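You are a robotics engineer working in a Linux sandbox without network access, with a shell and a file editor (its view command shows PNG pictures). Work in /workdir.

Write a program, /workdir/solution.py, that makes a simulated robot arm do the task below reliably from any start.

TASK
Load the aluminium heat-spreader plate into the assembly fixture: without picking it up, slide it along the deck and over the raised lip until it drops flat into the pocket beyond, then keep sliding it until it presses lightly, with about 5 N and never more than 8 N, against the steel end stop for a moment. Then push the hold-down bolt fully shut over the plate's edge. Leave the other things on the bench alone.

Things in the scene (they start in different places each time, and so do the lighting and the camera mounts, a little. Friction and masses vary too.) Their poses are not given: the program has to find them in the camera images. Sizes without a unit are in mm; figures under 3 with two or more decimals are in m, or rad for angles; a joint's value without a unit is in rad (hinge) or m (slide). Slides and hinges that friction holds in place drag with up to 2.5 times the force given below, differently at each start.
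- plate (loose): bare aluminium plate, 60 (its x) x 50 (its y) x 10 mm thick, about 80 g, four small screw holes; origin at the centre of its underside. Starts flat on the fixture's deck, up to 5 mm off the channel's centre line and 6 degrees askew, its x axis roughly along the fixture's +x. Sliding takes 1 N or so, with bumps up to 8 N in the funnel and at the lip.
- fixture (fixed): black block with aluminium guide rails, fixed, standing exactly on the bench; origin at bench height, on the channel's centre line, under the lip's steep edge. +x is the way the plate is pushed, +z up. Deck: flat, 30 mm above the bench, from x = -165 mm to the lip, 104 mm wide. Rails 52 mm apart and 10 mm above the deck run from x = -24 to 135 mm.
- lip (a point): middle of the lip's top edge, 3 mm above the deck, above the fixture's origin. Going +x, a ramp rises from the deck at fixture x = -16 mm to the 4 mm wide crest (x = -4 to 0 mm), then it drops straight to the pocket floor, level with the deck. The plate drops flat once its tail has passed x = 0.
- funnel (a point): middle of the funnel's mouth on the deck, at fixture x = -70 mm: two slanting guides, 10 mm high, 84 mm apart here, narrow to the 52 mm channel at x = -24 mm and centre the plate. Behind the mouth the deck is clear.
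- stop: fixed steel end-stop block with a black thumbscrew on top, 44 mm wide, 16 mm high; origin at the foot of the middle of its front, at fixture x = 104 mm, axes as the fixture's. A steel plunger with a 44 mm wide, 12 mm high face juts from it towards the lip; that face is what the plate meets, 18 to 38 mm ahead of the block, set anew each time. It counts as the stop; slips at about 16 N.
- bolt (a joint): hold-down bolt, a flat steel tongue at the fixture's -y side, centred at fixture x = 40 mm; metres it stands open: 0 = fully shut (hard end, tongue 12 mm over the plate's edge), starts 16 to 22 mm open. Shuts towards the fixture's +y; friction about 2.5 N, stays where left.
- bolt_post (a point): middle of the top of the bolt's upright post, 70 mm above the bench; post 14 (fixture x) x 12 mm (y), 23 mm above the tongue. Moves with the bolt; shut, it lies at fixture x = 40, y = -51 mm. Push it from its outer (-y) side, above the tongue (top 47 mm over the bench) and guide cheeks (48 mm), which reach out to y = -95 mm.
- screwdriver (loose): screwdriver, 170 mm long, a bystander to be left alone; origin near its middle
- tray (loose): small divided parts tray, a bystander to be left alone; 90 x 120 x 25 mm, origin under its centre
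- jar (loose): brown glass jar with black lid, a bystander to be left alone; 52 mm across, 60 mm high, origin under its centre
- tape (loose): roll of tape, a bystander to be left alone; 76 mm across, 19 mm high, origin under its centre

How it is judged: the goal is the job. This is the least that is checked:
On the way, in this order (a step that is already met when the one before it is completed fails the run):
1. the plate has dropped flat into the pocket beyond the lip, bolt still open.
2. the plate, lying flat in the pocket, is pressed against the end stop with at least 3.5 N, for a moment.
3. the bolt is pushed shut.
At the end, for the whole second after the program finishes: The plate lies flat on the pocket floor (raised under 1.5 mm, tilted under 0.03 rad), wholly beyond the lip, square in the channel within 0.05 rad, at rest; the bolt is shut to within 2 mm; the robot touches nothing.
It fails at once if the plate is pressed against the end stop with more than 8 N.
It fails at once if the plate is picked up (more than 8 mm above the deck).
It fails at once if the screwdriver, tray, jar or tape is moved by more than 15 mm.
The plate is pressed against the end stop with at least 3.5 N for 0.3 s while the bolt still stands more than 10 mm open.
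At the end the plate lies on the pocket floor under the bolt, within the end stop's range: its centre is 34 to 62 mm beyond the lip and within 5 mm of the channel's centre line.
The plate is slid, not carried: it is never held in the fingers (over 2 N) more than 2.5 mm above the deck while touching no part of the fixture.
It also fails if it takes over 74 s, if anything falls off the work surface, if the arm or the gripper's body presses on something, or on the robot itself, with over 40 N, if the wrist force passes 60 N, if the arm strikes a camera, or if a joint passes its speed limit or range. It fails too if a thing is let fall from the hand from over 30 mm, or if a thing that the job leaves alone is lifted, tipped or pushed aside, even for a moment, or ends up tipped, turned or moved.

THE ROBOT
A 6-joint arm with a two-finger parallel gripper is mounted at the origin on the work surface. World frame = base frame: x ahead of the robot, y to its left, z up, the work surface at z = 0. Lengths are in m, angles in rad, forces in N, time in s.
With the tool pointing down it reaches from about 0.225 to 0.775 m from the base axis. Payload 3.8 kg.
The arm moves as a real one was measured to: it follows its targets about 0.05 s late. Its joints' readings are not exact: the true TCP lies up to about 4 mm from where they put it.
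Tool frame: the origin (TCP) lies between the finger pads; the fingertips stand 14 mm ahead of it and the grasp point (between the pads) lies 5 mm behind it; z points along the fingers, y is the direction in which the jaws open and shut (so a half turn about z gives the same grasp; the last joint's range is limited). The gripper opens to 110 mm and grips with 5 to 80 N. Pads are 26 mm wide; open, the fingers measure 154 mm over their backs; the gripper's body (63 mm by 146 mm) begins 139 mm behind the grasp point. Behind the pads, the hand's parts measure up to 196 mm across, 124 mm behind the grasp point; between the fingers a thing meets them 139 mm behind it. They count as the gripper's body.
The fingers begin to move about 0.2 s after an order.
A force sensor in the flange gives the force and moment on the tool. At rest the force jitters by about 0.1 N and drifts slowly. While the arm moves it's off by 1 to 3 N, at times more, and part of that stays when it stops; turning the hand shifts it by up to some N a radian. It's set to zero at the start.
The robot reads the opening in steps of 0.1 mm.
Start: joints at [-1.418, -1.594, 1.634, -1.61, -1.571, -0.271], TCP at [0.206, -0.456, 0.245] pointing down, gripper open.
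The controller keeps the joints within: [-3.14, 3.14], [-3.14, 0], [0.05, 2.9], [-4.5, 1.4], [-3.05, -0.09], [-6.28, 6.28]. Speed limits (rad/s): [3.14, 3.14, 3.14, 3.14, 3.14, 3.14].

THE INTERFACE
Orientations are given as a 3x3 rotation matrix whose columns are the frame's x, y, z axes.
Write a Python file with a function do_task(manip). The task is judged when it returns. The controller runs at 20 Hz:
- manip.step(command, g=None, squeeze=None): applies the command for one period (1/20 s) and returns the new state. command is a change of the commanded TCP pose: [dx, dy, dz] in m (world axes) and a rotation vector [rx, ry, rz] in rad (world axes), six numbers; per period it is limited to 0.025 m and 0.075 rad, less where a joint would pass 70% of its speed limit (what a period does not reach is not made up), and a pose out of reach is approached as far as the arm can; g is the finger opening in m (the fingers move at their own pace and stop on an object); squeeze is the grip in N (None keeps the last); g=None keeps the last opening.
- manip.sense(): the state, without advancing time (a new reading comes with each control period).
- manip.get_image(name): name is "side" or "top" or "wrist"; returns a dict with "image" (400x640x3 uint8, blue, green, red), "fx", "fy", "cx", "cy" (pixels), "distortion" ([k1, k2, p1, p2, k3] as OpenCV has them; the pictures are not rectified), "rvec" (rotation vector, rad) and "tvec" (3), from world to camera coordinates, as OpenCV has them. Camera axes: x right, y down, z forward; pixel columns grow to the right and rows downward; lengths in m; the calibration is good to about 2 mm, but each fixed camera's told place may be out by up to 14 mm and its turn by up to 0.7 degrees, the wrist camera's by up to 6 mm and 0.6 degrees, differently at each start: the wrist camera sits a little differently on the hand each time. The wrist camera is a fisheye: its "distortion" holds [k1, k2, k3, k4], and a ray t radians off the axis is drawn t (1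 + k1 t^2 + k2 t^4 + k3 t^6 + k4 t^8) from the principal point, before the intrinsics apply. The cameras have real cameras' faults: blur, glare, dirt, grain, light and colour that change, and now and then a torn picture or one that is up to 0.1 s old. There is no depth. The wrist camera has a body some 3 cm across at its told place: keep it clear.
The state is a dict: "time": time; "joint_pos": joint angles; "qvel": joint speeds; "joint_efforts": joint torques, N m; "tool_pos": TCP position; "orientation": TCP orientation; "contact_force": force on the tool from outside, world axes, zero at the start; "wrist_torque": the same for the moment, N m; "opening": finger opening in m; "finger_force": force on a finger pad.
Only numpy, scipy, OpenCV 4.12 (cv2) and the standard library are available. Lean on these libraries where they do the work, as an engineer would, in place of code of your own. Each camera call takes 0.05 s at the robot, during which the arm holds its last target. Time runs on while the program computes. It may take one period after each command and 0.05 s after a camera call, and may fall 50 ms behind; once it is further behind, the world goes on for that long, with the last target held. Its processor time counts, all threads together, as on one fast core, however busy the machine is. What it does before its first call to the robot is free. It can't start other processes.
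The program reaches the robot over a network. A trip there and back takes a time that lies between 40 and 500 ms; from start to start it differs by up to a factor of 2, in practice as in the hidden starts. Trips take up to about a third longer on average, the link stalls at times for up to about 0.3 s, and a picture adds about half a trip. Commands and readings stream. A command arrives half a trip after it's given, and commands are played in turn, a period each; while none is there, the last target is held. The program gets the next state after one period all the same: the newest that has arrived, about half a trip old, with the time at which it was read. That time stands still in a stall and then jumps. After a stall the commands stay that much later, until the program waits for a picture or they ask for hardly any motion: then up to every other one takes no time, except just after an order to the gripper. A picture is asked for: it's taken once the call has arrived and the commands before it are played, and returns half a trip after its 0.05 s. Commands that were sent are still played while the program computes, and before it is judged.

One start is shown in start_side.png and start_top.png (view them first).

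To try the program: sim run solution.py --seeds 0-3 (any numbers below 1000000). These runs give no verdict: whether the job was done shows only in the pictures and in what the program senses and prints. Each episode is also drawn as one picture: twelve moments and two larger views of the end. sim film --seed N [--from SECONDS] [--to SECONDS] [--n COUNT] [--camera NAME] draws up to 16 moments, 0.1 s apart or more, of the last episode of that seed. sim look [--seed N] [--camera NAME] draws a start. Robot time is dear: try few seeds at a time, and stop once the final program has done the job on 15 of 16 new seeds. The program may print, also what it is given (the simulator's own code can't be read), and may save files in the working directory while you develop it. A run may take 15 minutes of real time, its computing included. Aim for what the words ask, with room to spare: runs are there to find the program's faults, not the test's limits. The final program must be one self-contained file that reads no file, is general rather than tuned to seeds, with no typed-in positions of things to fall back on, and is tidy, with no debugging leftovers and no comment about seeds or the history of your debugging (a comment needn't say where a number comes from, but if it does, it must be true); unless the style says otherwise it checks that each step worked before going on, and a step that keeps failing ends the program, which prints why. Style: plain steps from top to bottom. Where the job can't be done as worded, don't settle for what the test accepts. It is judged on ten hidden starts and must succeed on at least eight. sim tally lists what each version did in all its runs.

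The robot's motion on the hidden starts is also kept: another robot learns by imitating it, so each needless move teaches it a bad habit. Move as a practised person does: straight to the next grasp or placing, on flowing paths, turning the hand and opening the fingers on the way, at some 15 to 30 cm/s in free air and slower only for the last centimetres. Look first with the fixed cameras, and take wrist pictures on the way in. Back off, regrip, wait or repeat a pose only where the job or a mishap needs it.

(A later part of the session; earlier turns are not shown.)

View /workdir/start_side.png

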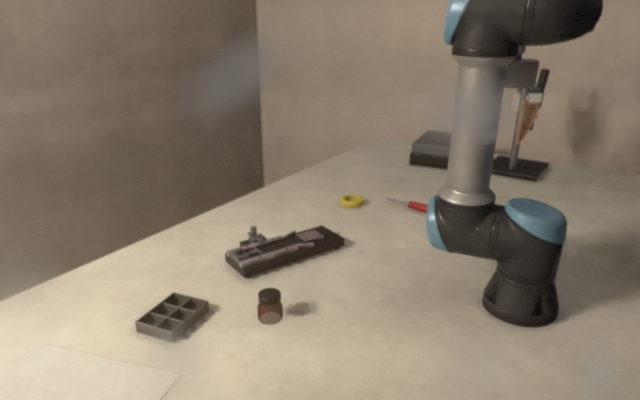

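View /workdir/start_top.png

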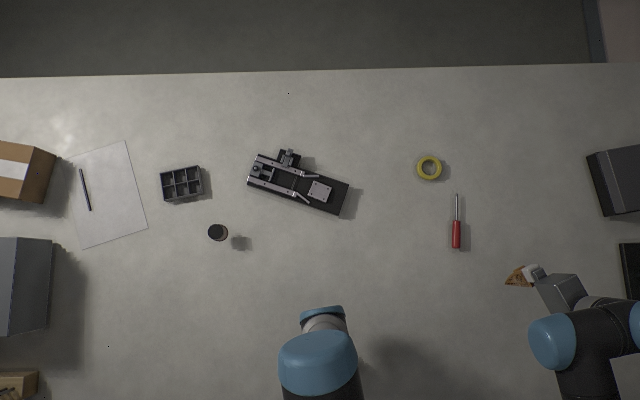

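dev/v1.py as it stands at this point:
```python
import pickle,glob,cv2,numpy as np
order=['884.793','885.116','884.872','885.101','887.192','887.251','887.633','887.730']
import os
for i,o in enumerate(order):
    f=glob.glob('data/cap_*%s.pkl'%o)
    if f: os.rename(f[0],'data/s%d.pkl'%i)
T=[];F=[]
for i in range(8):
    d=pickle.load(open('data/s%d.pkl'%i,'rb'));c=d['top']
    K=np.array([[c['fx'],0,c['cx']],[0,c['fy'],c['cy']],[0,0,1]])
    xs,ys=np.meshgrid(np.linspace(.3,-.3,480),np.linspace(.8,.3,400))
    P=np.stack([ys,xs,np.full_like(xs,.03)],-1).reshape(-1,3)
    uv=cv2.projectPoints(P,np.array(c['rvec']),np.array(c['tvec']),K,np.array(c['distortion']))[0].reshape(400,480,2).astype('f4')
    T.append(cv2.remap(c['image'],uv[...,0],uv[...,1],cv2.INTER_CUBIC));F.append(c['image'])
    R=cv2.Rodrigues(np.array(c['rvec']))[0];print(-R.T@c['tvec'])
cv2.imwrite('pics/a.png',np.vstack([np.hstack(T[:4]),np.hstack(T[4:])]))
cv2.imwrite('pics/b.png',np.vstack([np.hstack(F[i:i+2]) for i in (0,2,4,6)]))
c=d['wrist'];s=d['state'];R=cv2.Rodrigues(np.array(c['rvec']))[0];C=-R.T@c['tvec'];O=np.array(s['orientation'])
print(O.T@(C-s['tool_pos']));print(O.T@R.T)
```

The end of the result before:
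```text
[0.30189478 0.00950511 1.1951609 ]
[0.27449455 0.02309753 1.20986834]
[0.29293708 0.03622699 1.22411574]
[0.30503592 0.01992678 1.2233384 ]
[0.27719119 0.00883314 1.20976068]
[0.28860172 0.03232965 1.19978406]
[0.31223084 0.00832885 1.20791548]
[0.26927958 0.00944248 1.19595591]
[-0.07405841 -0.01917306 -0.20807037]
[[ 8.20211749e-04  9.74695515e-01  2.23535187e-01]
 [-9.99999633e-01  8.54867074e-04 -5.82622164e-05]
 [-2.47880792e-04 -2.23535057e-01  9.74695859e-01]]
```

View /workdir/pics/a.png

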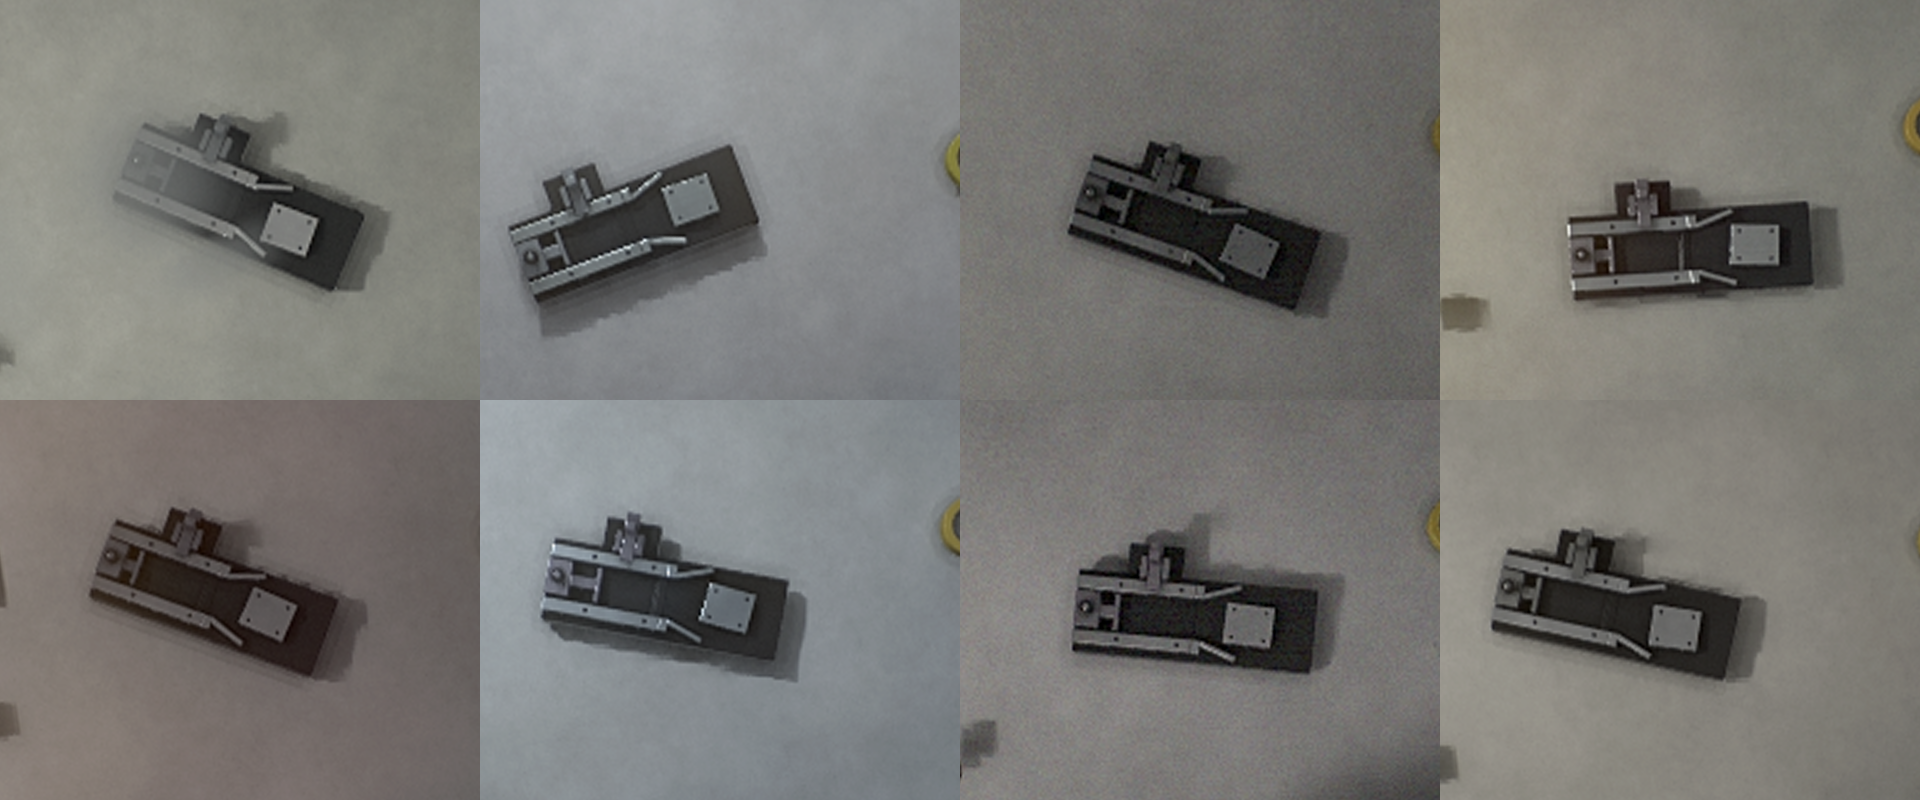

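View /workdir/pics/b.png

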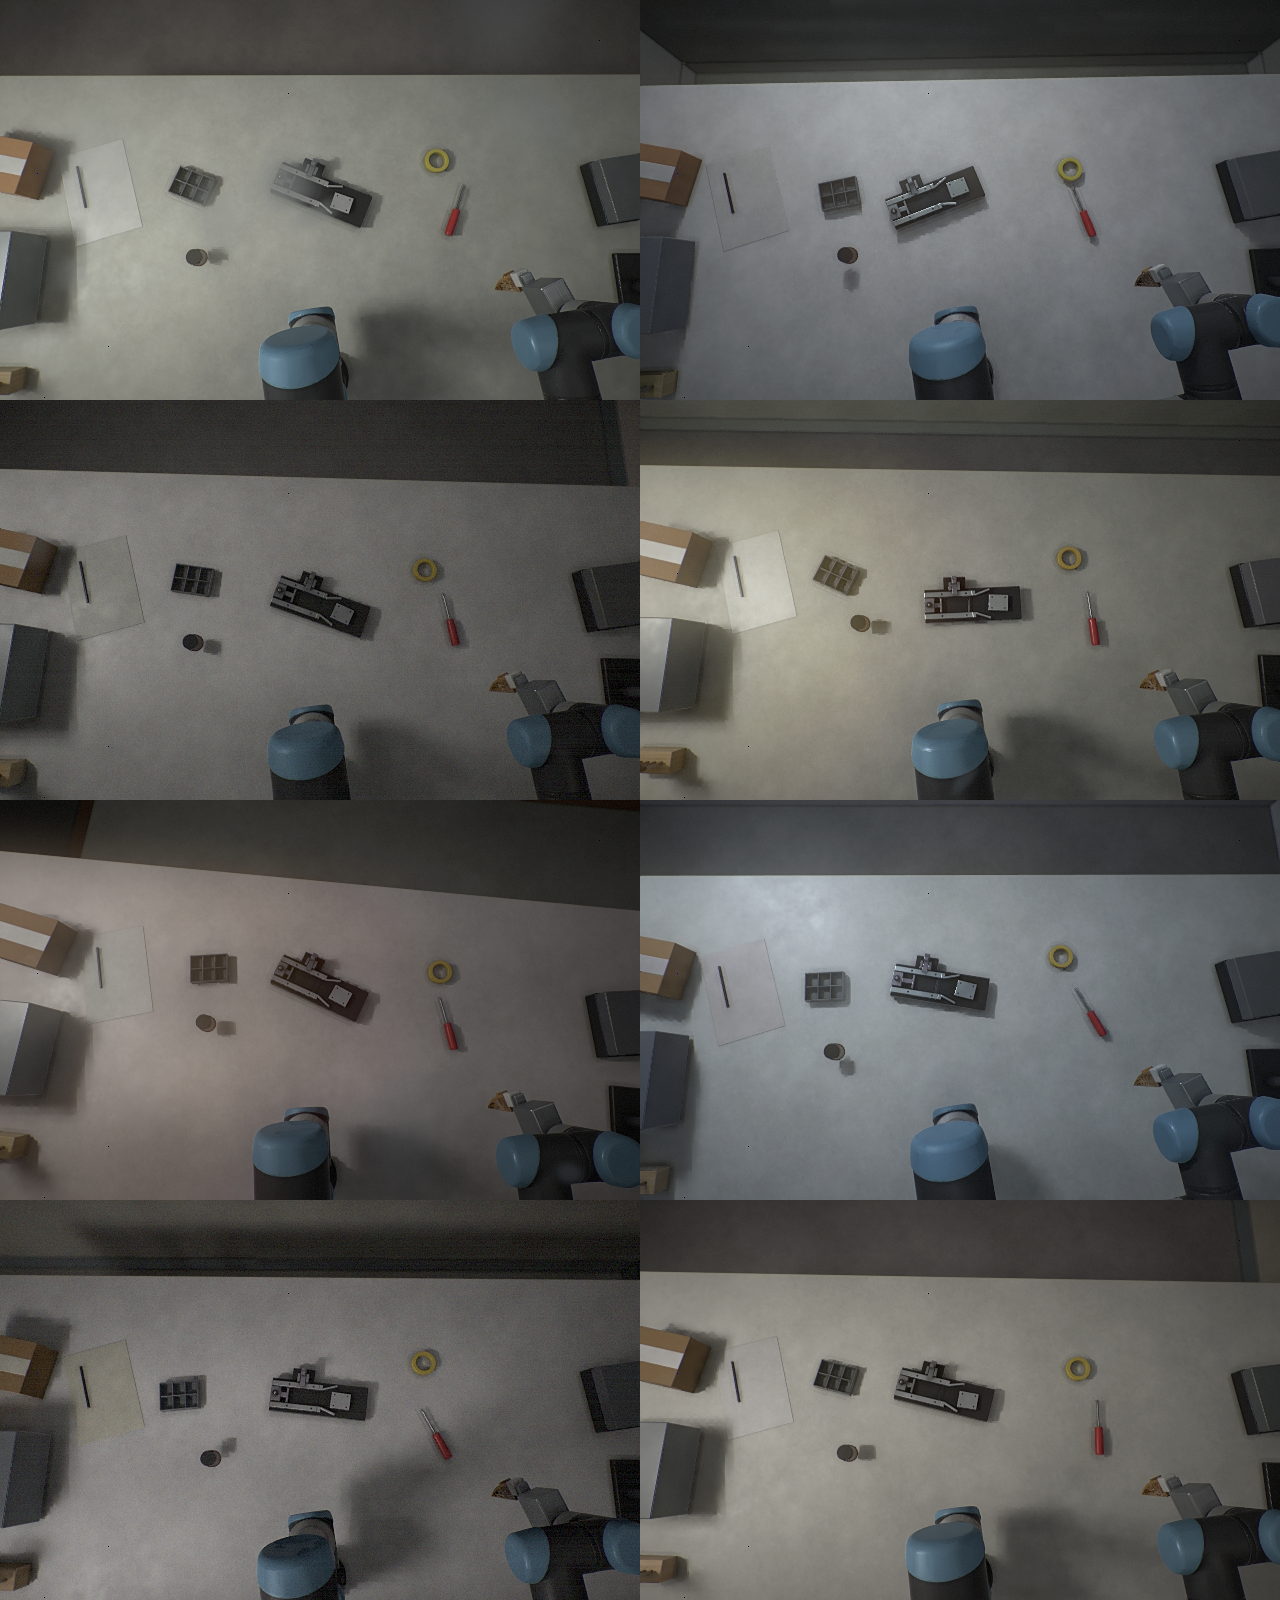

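```bash
cd /workdir; cat > dev/coarse.py <<'E'
import cv2,numpy as np
from scipy.spatial.transform import Rotation as Rot
def project(pic,P,fish=False):
    K=np.array([[pic['fx'],0,pic['cx']],[0,pic['fy'],pic['cy']],[0,0,1.]])
    R=Rot.from_rotvec(pic['rvec']).as_matrix()
    Q=P.reshape(-1,3)@R.T+pic['tvec']
    n=Q[:,:2]/Q[:,2:]
    if fish:
        uv=cv2.fisheye.distortPoints(n[None].astype('f8'),K,np.array(pic['distortion'],float))[0]
    else:
        uv=n*[pic['fx'],pic['fy']]+[pic['cx'],pic['cy']]
    return uv.reshape(P.shape[:-1]+(2,))
def rect(x0,x1,y0,y1): return np.array([[x0,y0],[x1,y0],[x1,y1],[x0,y1]],float)
SH=[(rect(-165,135,-52,52),30),(rect(8,72,-95,-52),30),(rect(-24,135,26,42),150),(rect(-24,135,-42,-26),150),
 (np.array([[-24,26],[-70,42],[-68,49],[-24,33.]]),150),(np.array([[-24,-26],[-70,-42],[-68,-49],[-24,-33.]]),150),
 (rect(104,130,-22,22),100),(rect(24,56,-95,-30),100),(rect(-128,-68,-25,25),150)]
def band(g): 
    g=g.astype('f4');return cv2.GaussianBlur(g,(0,0),.8)-cv2.GaussianBlur(g,(0,0),5)
def find(pic):
    px=.004
    xs=np.arange(.25,.85,px);ys=np.arange(-.5,.5,px)
    X,Y=np.meshgrid(xs,ys)
    uv=project(pic,np.stack([X,Y,np.full_like(X,.035)],-1)).astype('f4')
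    g=band(cv2.remap(cv2.cvtColor(pic['image'],cv2.COLOR_BGR2GRAY),uv[...,0],uv[...,1],cv2.INTER_LINEAR,borderMode=cv2.BORDER_REPLICATE))
    T=np.full((401,401),130,'u1')
    for p,v in SH: cv2.fillPoly(T,[np.int32(p+200)],v)
    T=cv2.GaussianBlur(T,(0,0),1.5)
    def sc(a):
        M=cv2.getRotationMatrix2D((200,200),-np.degrees(a),.001/px);M[:,2]+=46-200
        t=band(cv2.warpAffine(T,M,(93,93),borderValue=130))
        r=cv2.matchTemplate(g,t,cv2.TM_CCOEFF_NORMED);_,m,_,l=cv2.minMaxLoc(r)
        return m,xs[l[0]+46],ys[l[1]+46],a
    b=max(sc(a) for a in np.radians(np.arange(-180,180,6)))
    return max(sc(b[3]+a) for a in np.radians(np.arange(-4,4.1,1)))
if __name__=='__main__':
    import pickle,time
    for i in range(8):
        d=pickle.load(open('data/s%d.pkl'%i,'rb'));t=time.time();r=find(d['top']);print(np.round(r,3),np.degrees(r[3]),time.time()-t)
E
python3 dev/coarse.py
(cat dev/coarse.py | sed '/^if __name__/,$d'; cat <<'E'
import pickle,time
def do_task(manip):
    top=manip.get_image('top');m,x,y,a=find(top);print(m,x,y,a)
    s=manip.sense();p=np.array(s['tool_pos']);R=Rot.from_matrix(s['orientation'])
    F=Rot.from_euler('z',a);Rg=F*Rot.from_euler('x',np.pi);log=[];pics=[]
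    def go(q,T,g=None,Rn=Rg):
        nonlocal p,R
        q=np.array([x,y,0])+F.apply(q);n=int(T*20);dr=(Rn*R.inv()).as_rotvec()
        u=np.linspace(0,1,n+1);w=np.diff(u**3*(10-15*u+6*u*u))
        for k in w: log.append(manip.step(np.r_[(q-p)*k,dr*k],g=g))
        p=q;R=Rn
    def snap():
        for i in range(6): log.append(manip.step(np.zeros(6)))
        pics.append((manip.get_image('wrist'),manip.sense(),manip.get_image('side')))
    go([-.12,0,.16],2.5,.03);snap()
    go([-.14,0,.08],1,.02);snap()
    go([-.14,0,.08],.8,0.);snap()
    go([0.04,0,.09],1.5,.11);snap()
    go([0.04,-.12,.09],1.,.11);snap()
    pickle.dump(dict(top=top,fix=(x,y,a),pics=pics,log=log),open('/workdir/data/w_%.3f.pkl'%a,'wb'))
E
) > dev/cap2.py; sim run dev/cap2.py --seeds 3; ls data
```

```text
[0.705 0.55  0.02  1.152] 66.0 0.035025596618652344
[0.766 0.514 0.124 1.92 ] 110.0 0.0321049690246582
[0.774 0.514 0.024 1.239] 71.0 0.031687259674072266
[0.815 0.486 0.004 1.641] 94.0 0.03234553337097168
[0.775 0.558 0.048 1.222] 70.0 0.031395673751831055
[0.724 0.554 0.084 1.379] 79.0 0.03181195259094238
[0.739 0.526 0.024 1.484] 85.0 0.031083106994628906
[0.797 0.534 0.096 1.344] 77.0 0.031526803970336914
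seed 3: ran (11.18 s)
  peaks (forces smoothed over 0.04 s; joint_speed as a share of its limit): {'wrist_N': 1.11, 'joint_speed': 0.32}
  printed:
    0.8147612810134888 0.4860000000000002 0.004000000000000448 1.6406094968746698
seed 3 drawn, picture: /workdir/pics/film_9_3.png
1 run
s0.pkl
s1.pkl
s2.pkl
s3.pkl
s4.pkl
s5.pkl
s6.pkl
s7.pkl
w_1.641.pkl
```

```bash
cd /workdir; cat > dev/v2.py <<'E'
import pickle,sys,cv2,numpy as np
sys.path.insert(0,'dev');from coarse import *
d=pickle.load(open('data/w_1.641.pkl','rb'))
I=[p[0]['image'] for p in d['pics']]+[d['pics'][2][2]['image']]
cv2.imwrite('pics/a.png',cv2.resize(np.vstack([np.hstack(I[i:i+2]) for i in (0,2,4)]),None,fx=1.4,fy=1.4,interpolation=cv2.INTER_CUBIC))
for s in d['log'][::3]: print(round(s['time'],2),np.round(s['tool_pos'],4),np.round(s['contact_force'],2),s['opening'],round(s['finger_force'],1))
E
python3 dev/v2.py
```

View /workdir/pics/a.png

View /workdir/pics/film_9_3.png

```text
0.16 [ 0.2056 -0.4558  0.2451] [-0.08  0.15  0.04] 0.11049999999999999 0.0
0.31 [ 0.2058 -0.4556  0.2451] [-0.15  0.   -0.08] 0.11049999999999999 0.0
0.47 [ 0.2081 -0.4529  0.2443] [-0.94 -1.58 -0.24] 0.08761999999999999 0.0
0.61 [ 0.2142 -0.4456  0.2425] [-1.46 -0.96  0.31] 0.037439999999999994 0.0
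0.76 [ 0.2262 -0.4315  0.239 ] [-1.65 -1.35 -0.51] 0.030289999999999997 0.0
0.91 [ 0.2441 -0.4105  0.2337] [-0.68 -0.03 -0.76] 0.030029999999999998 0.0
1.07 [ 0.269  -0.3812  0.2264] [-0.53 -0.7  -1.15] 0.030029999999999998 0.0
1.21 [ 0.2955 -0.35    0.2186] [-0.51 -1.49 -0.61] 0.030029999999999998 0.0
1.37 [ 0.3283 -0.3114  0.209 ] [-0.89 -1.38  1.6 ] 0.030029999999999998 0.0
1.51 [ 0.3589 -0.2754  0.2   ] [-0.79 -1.7  -1.55] 0.030029999999999998 0.0
1.66 [ 0.3907 -0.2379  0.1906] [-0.46  0.29  0.02] 0.030029999999999998 0.0
1.82 [ 0.4218 -0.2012  0.1814] [ 0.46 -0.8  -0.76] 0.030029999999999998 0.0
1.97 [ 0.4471 -0.1713  0.1739] [ 1.02 -1.24 -0.66] 0.030029999999999998 0.0
2.11 [ 0.4663 -0.1487  0.1683] [-0.66 -0.05 -0.05] 0.030029999999999998 0.0
2.26 [ 0.481  -0.1314  0.1639] [ 1.44 -0.31 -1.03] 0.030029999999999998 0.0
2.42 [ 0.4902 -0.1206  0.1612] [ 0.36 -1.17  0.14] 0.030029999999999998 0.0
2.57 [ 0.4938 -0.1163  0.1601] [-0.1  -0.84 -0.49] 0.030029999999999998 0.0
2.72 [ 0.4944 -0.1157  0.16  ] [-0.41 -0.86 -0.53] 0.030029999999999998 0.0
2.86 [ 0.4944 -0.1157  0.16  ] [-0.2  -1.14 -0.57] 0.030029999999999998 0.0
3.3 [ 0.4944 -0.1157  0.16  ] [-0.18 -1.17 -0.5 ] 0.030029999999999998 0.0
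3.44 [ 0.4945 -0.1162  0.1582] [-0.65 -0.91  0.71] 0.030029999999999998 0.0
3.6 [ 0.4948 -0.119   0.1471] [-0.16 -0.31  0.78] 0.020669999999999997 0.0
3.74 [ 0.495  -0.1235  0.1289] [ 0.77 -0.12  1.21] 0.02002 0.0
3.9 [ 0.4953 -0.1293  0.1056] [ 0.5  -0.75 -0.33] 0.02002 0.0
4.04 [ 0.4955 -0.1333  0.089 ] [ 0.49 -1.66 -0.94] 0.02002 0.0
4.2 [ 0.4956 -0.1354  0.0806] [ 0.88 -0.64 -0.78] 0.02002 0.0
4.35 [ 0.4957 -0.1357  0.0799] [-0.11 -0.67 -0.26] 0.02002 0.0
4.5 [ 0.4958 -0.1357  0.08  ] [-0.14 -0.74 -0.02] 0.02002 0.0
4.93 [ 0.4958 -0.1357  0.08  ] [-0.12 -0.7  -0.03] 0.02002 0.0
5.09 [ 0.4958 -0.1357  0.08  ] [-0.05 -0.74  0.08] 0.01313 0.0
5.23 [ 0.4958 -0.1357  0.08  ] [-0.08 -0.62 -0.08] 0.00065 0.0
5.38 [ 0.4958 -0.1357  0.08  ] [-0.05 -0.75 -0.1 ] 0.00052 0.0
5.53 [ 0.4958 -0.1357  0.08  ] [ 0.   -0.53 -0.02] 0.00052 0.0
5.69 [ 0.4958 -0.1357  0.08  ] [-0.17 -0.71 -0.19] 0.00052 0.0
5.84 [ 0.4958 -0.1357  0.08  ] [-0.05 -0.85 -0.08] 0.00052 0.0
6.27 [ 0.4958 -0.1356  0.08  ] [-0.05 -0.66 -0.1 ] 0.00052 0.0
6.42 [ 0.4957 -0.1343  0.0801] [ 0.3  -1.37 -0.39] 0.00052 0.0
6.57 [ 0.4951 -0.126   0.0805] [ 0.21 -1.61 -0.21] 0.039259999999999996 0.0
6.72 [ 0.4938 -0.1078  0.0815] [ 0.29 -1.6  -0.82] 0.09867 0.0
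6.88 [ 0.4918 -0.0789  0.0831] [ 0.19 -1.67 -1.09] 0.10958999999999999 0.0
7.03 [ 0.4895 -0.0461  0.085 ] [ 1.39 -2.25 -1.07] 0.10998 0.0
7.17 [ 0.4872 -0.0133  0.0868] [-0.27 -1.21 -1.08] 0.10998 0.0
7.32 [0.4854 0.0131 0.0883] [-0.28 -0.55 -0.55] 0.10998 0.0
7.47 [0.484  0.0334 0.0894] [ 0.97 -0.27 -0.57] 0.10998 0.0
7.62 [0.4834 0.0421 0.0899] [ 0.22 -0.5  -0.63] 0.10998 0.0
7.78 [0.4832 0.044  0.09  ] [ 0.49 -1.24 -0.63] 0.10998 0.0
7.92 [0.4832 0.0439 0.09  ] [ 0.42 -1.29 -0.48] 0.10998 0.0
8.37 [0.4832 0.0439 0.09  ] [ 0.31 -1.23 -0.45] 0.10998 0.0
8.51 [0.486  0.0441 0.09  ] [-0.95 -1.08 -0.71] 0.10998 0.0
8.67 [0.5027 0.0453 0.0901] [-1.47 -0.6  -0.04] 0.10998 0.0
8.82 [0.5317 0.0473 0.0901] [-0.53 -0.82 -1.15] 0.10998 0.0
8.97 [0.5647 0.0496 0.09  ] [ 1.75 -1.02 -1.53] 0.10998 0.0
9.11 [0.5892 0.0513 0.0899] [ 2.03 -0.68 -1.2 ] 0.10998 0.0
9.27 [0.6018 0.0522 0.0899] [ 0.19 -0.89 -0.61] 0.10998 0.0
9.42 [0.603  0.0523 0.0899] [-0.61 -0.69 -0.8 ] 0.10998 0.0
9.56 [0.6029 0.0523 0.09  ] [-0.38 -0.88 -0.54] 0.10998 0.0
```

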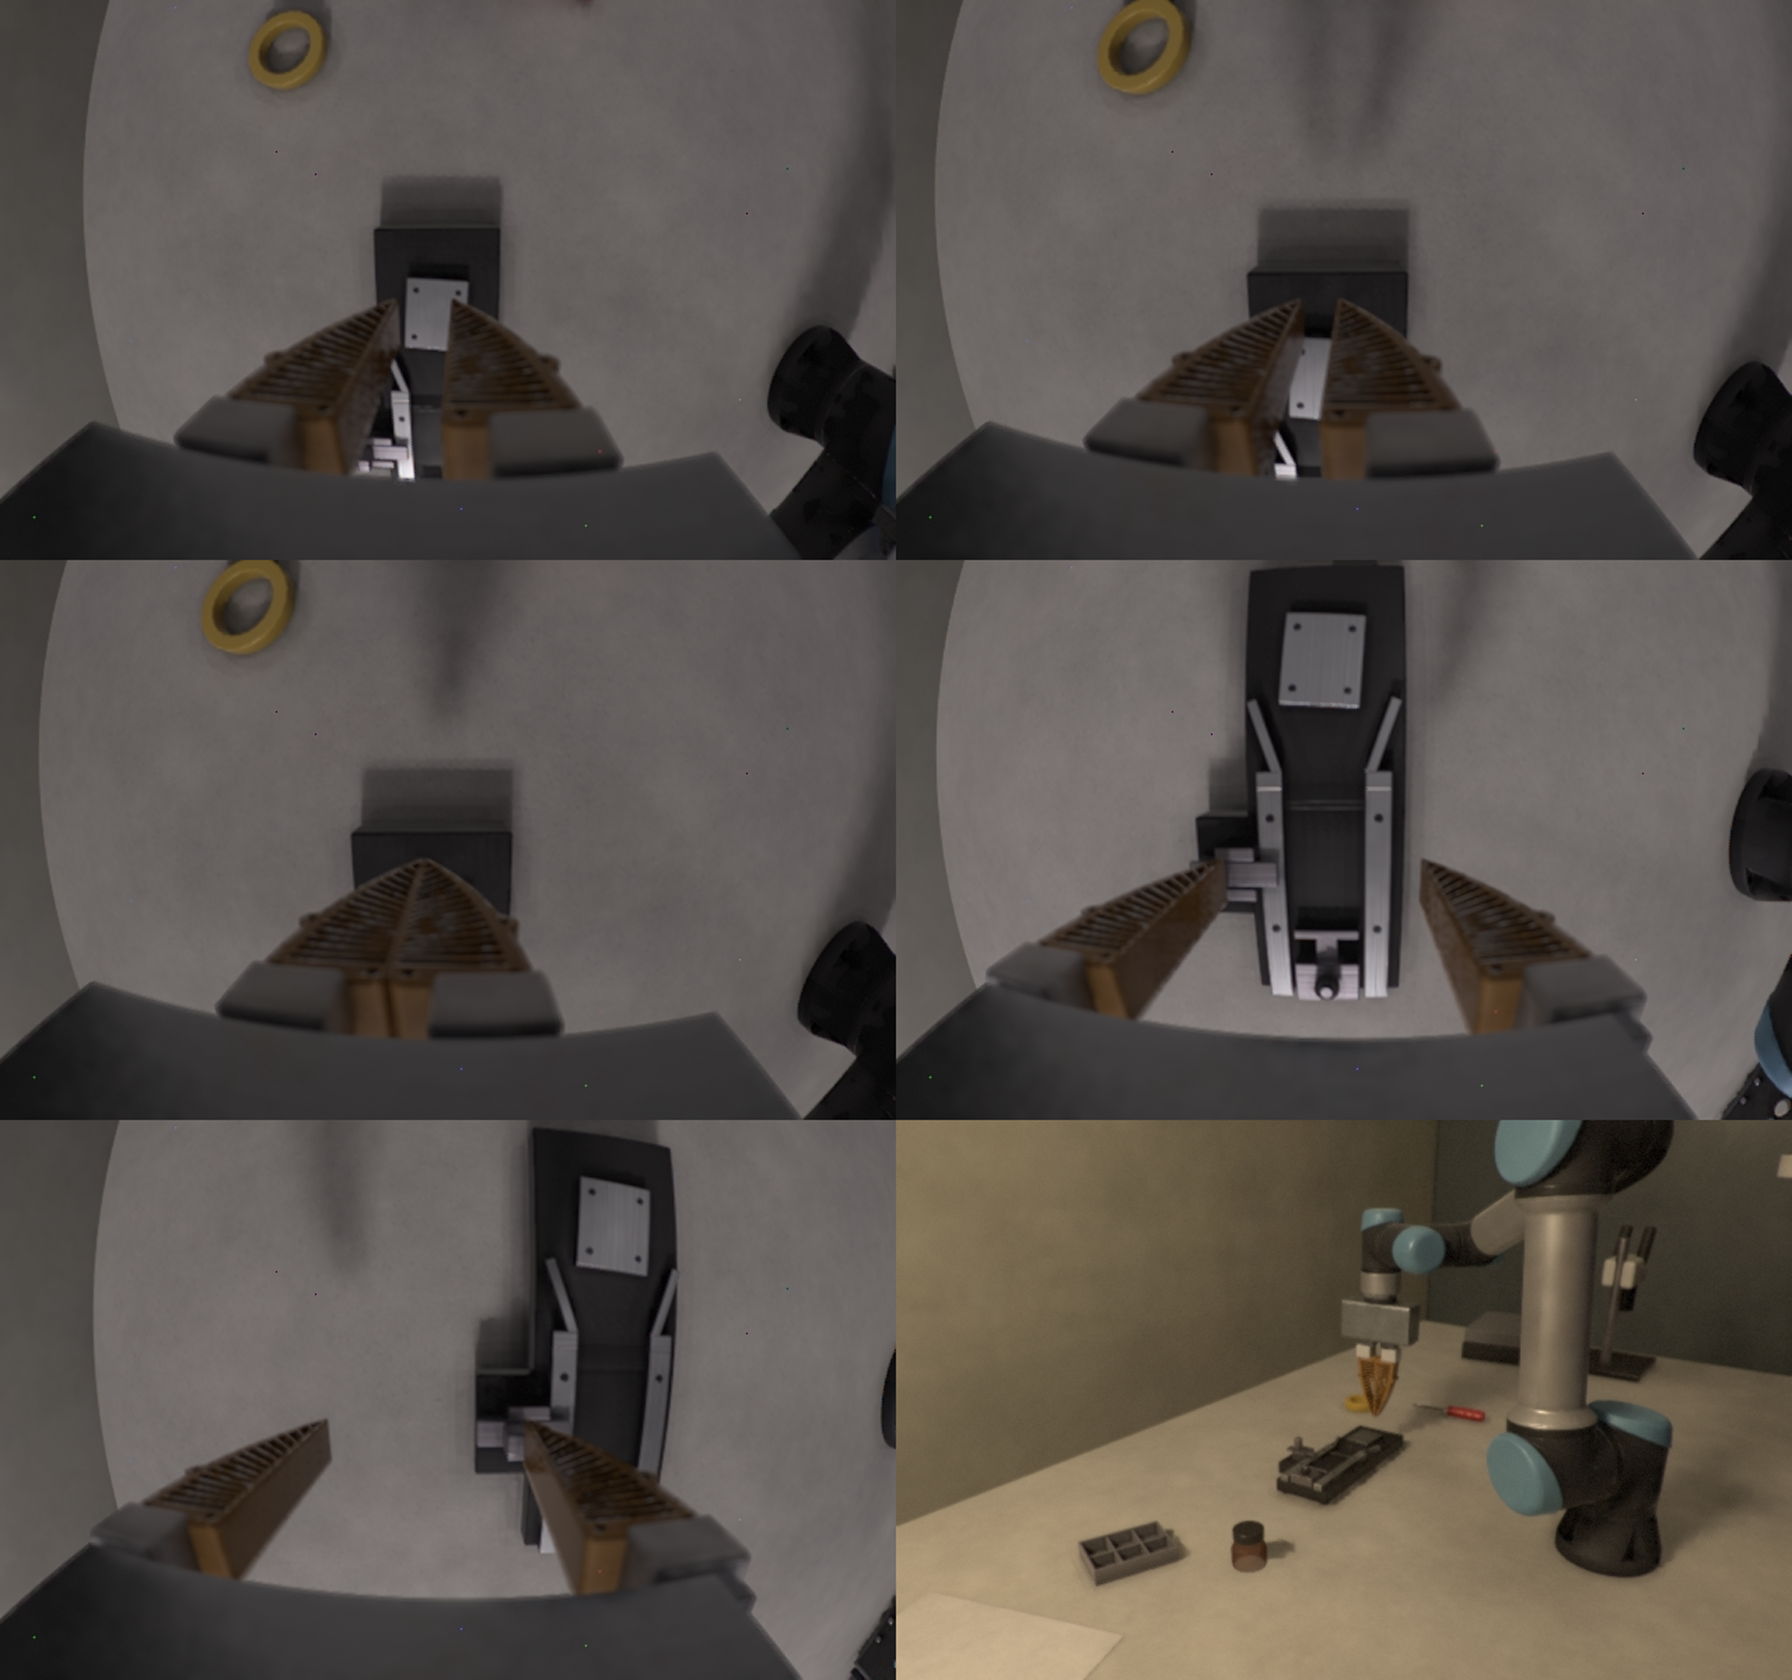

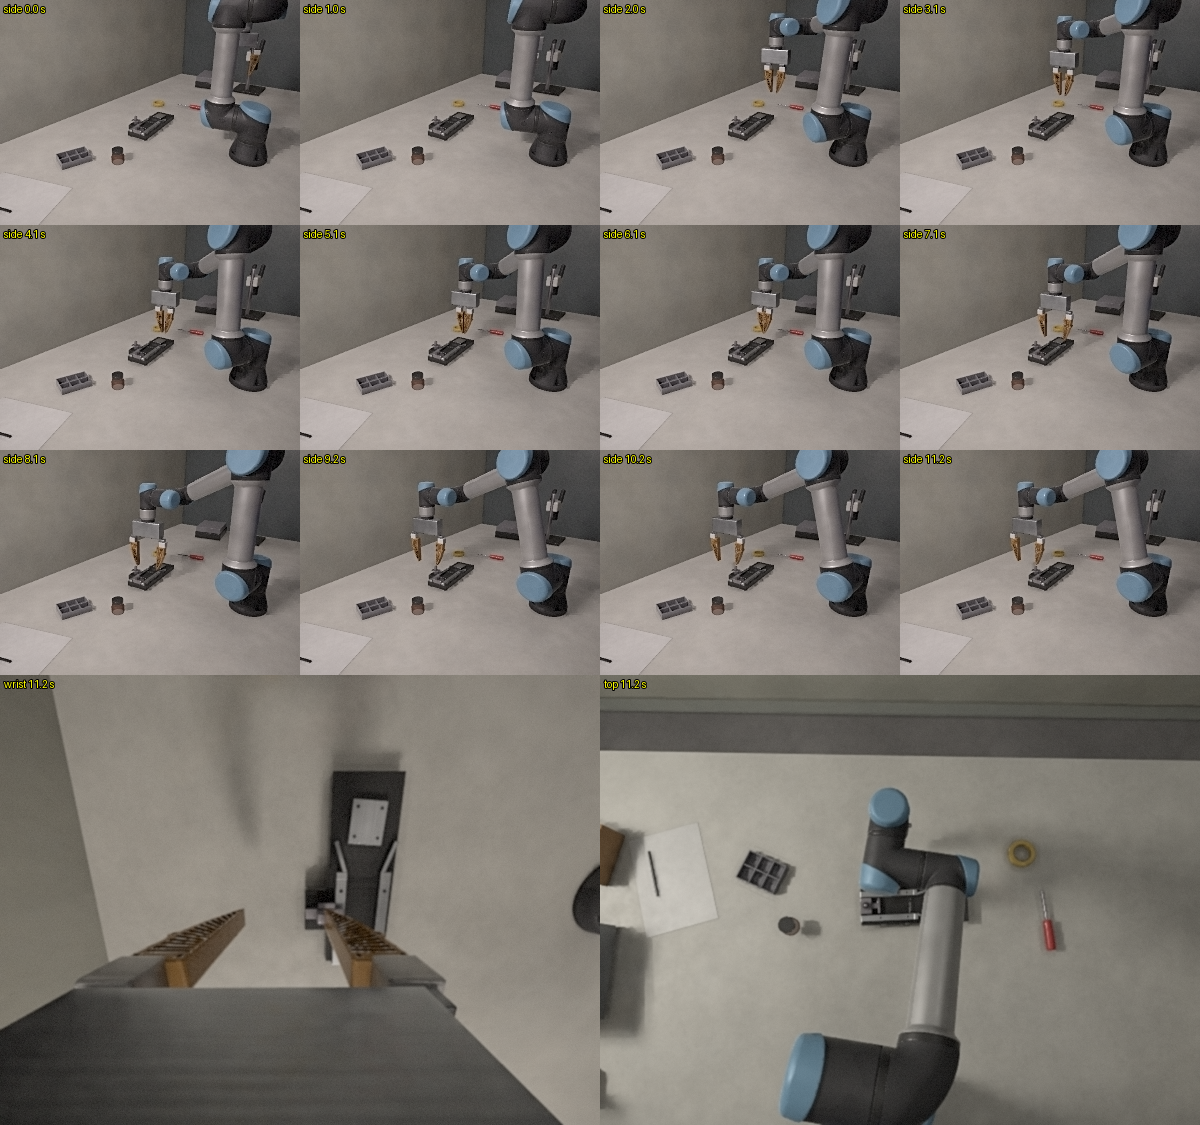

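```bash
cd /workdir; cat > dev/v3.py <<'E'
import pickle,sys,cv2,numpy as np
sys.path.insert(0,'dev');from coarse import *
d=pickle.load(open('data/w_1.641.pkl','rb'));x,y,a=d['fix']
out=[]
for k in (3,4):
    pic=d['pics'][k][0]
    X,Y=np.meshgrid(np.arange(-180,150,.2),np.arange(70,-110,-.2))
    P=Rot.from_euler('z',a).apply(np.stack([X,Y,np.full_like(X,40)],-1).reshape(-1,3)/1000)+[x,y,0]
    uv=project(pic,P,True).reshape(X.shape+(2,)).astype('f4')
    im=cv2.remap(pic['image'],uv[...,0],uv[...,1],cv2.INTER_CUBIC)
    im=(255*(im/200.).clip(0,1)**.6).astype('u1')
    for gx in range(-180,150,20): cv2.putText(im,str(gx),((gx+180)*5,15),0,.5,(0,0,255));cv2.line(im,((gx+180)*5,0),((gx+180)*5,30),(0,0,255))
    for gy in range(-100,70,20): cv2.putText(im,str(gy),(0,(70-gy)*5),0,.5,(0,0,255));cv2.line(im,(0,(70-gy)*5),(30,(70-gy)*5),(0,0,255))
    out.append(im)
cv2.imwrite('pics/a.png',np.vstack(out))
E
python3 dev/v3.py
```

View /workdir/pics/a.png

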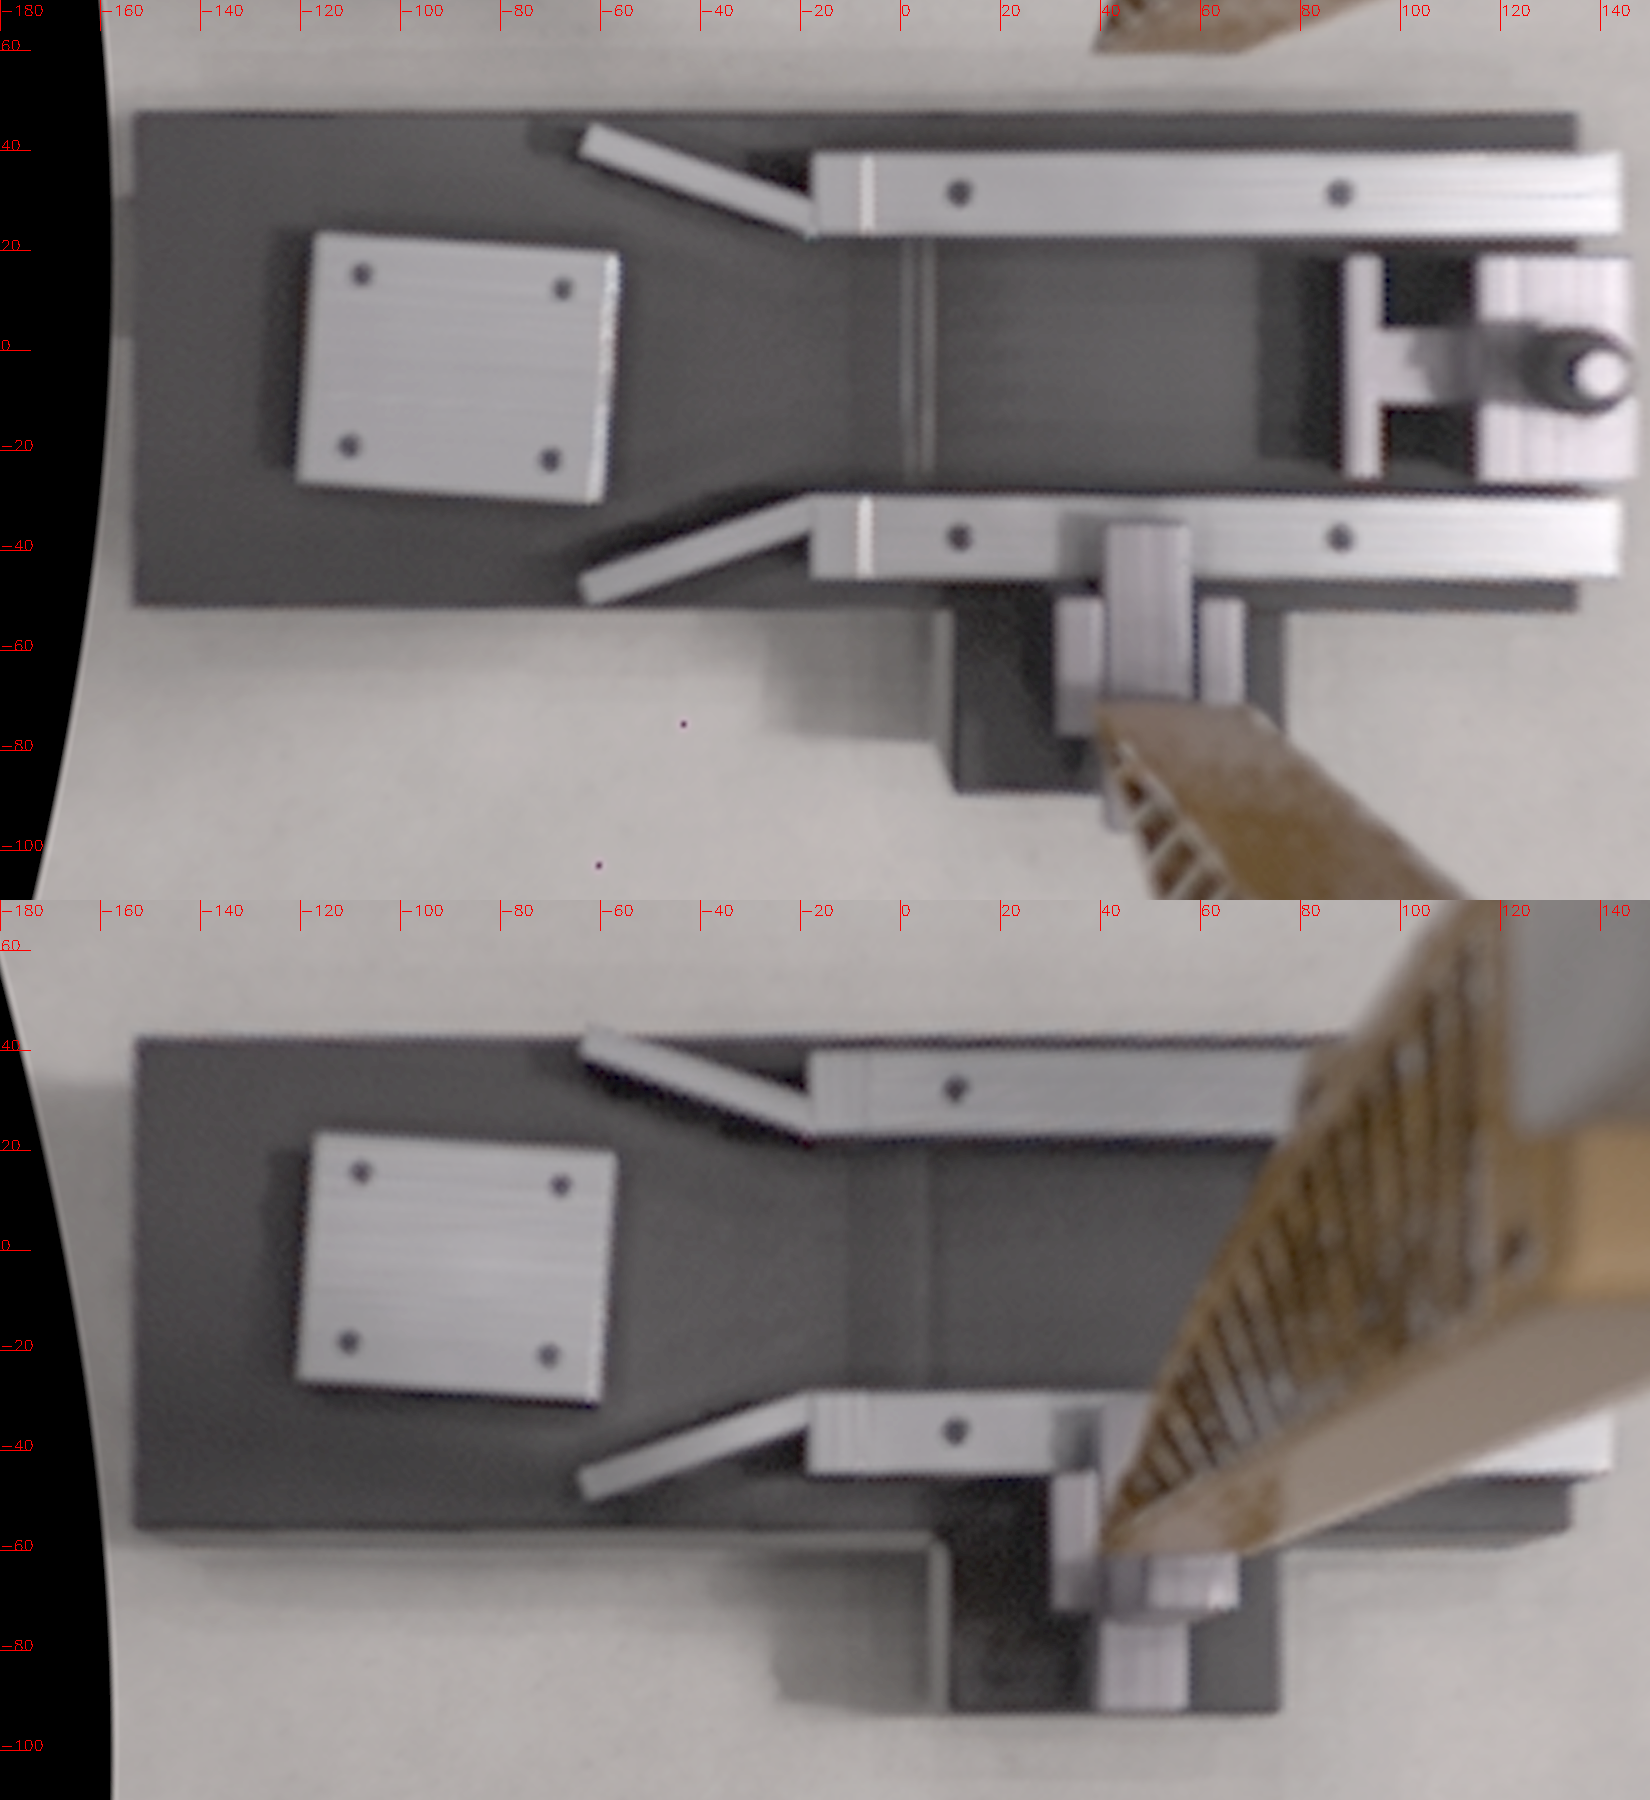

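```bash
cd /workdir; (cat dev/coarse.py | sed '/^if __name__/,$d'; cat <<'E'
import pickle,time
def do_task(manip):
    top=manip.get_image('top');m,x,y,a=find(top);print(m,x,y,a)
    s=manip.sense();p=np.array(s['tool_pos']);R=np.array(s['orientation']);yaw=np.arctan2(R[1,0],R[0,0])
    F=Rot.from_euler('z',a);log=[];pics=[]
    def go(q,T,g=None,yn=a+np.pi):
        nonlocal p,yaw
        q=np.array([x,y,0])+F.apply(q);n=int(T*20)
        w=np.minimum(1,np.minimum(np.arange(n)+.5,n-np.arange(n)-.5)/10);w/=w.sum()
        for k in w: log.append(manip.step(np.r_[(q-p)*k,0,0,(yn-yaw)*k],g=g))
        p=q;yaw=yn
    def snap():
        for i in range(3): log.append(manip.step(np.zeros(6)))
        pics.append((manip.get_image('wrist'),manip.sense()))
    go([-.14,0,.17],2.7,.02);snap()
    go([-.14,0,.075],.9,.02);snap()
    print(np.round(manip.sense()['joint_pos'],2))
    pickle.dump(dict(top=top,fix=(x,y,a),pics=pics,log=log),open('/workdir/data/h_%.3f.pkl'%a,'wb'))
E
) > dev/cap3.py; sim run dev/cap3.py --seeds 0-5
cat > dev/v4.py <<'E'
import pickle,glob,cv2,numpy as np
D=[pickle.load(open(f,'rb')) for f in sorted(glob.glob('data/h_*'))]
cv2.imwrite('pics/a.png',cv2.resize(np.vstack([np.hstack([d['pics'][k][0]['image'][:,220:460] for d in D]) for k in (0,1)]),None,fx=1.4,fy=1.4,interpolation=cv2.INTER_CUBIC))
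E
python3 dev/v4.py
```

View /workdir/pics/a.png

```text
seed 0: ran (5.63 s)
  peaks (forces smoothed over 0.04 s; joint_speed as a share of its limit): {'wrist_N': 0.82, 'joint_speed': 0.21}
  printed:
    0.7052776217460632 0.5500000000000003 0.020000000000000462 1.1519173063162575
    [-0.48 -1.48  1.96 -2.06 -1.57 -1.64]
seed 1: ran (5.81 s)
  peaks (forces smoothed over 0.04 s; joint_speed as a share of its limit): {'wrist_N': 1.25, 'joint_speed': 0.29}
  printed:
    0.7659133672714233 0.5140000000000002 0.12400000000000055 1.9198621771937625
    [-0.25 -1.35  1.81 -2.03 -1.57 -2.17]
seed 2: ran (5.63 s)
  peaks (forces smoothed over 0.04 s; joint_speed as a share of its limit): {'wrist_N': 0.81, 'joint_speed': 0.23}
  printed:
    0.7739127278327942 0.5140000000000002 0.024000000000000465 1.239183768915974
    [-0.51 -1.53  2.02 -2.06 -1.57 -1.75]
seed 3: ran (5.63 s)
  peaks (forces smoothed over 0.04 s; joint_speed as a share of its limit): {'wrist_N': 0.81, 'joint_speed': 0.29}
  printed:
    0.8147612810134888 0.4860000000000002 0.004000000000000448 1.6406094968746698
    [-0.53 -1.45  1.94 -2.06 -1.57 -2.17]
seed 4: ran (5.86 s)
  peaks (forces smoothed over 0.04 s; joint_speed as a share of its limit): {'wrist_N': 1.35, 'joint_speed': 0.22}
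  printed:
    0.7754355669021606 0.5580000000000003 0.04800000000000049 1.2217304763960306
    [-0.42 -1.45  1.93 -2.06 -1.57 -1.65]
seed 5: ran (5.67 s)
  peaks (forces smoothed over 0.04 s; joint_speed as a share of its limit): {'wrist_N': 3.05, 'joint_speed': 0.23}
  printed:
    0.7238402366638184 0.5540000000000003 0.08400000000000052 1.3788101090755203
    [-0.36 -1.42  1.9  -2.05 -1.57 -1.74]
seed 0 drawn, picture: /workdir/pics/film_15_0.png
seed 1 drawn, picture: /workdir/pics/film_15_1.png
seed 2 drawn, picture: /workdir/pics/film_15_2.png
seed 3 drawn, picture: /workdir/pics/film_15_3.png
seed 4 drawn, picture: /workdir/pics/film_15_4.png
seed 5 drawn, picture: /workdir/pics/film_15_5.png
6 run
```

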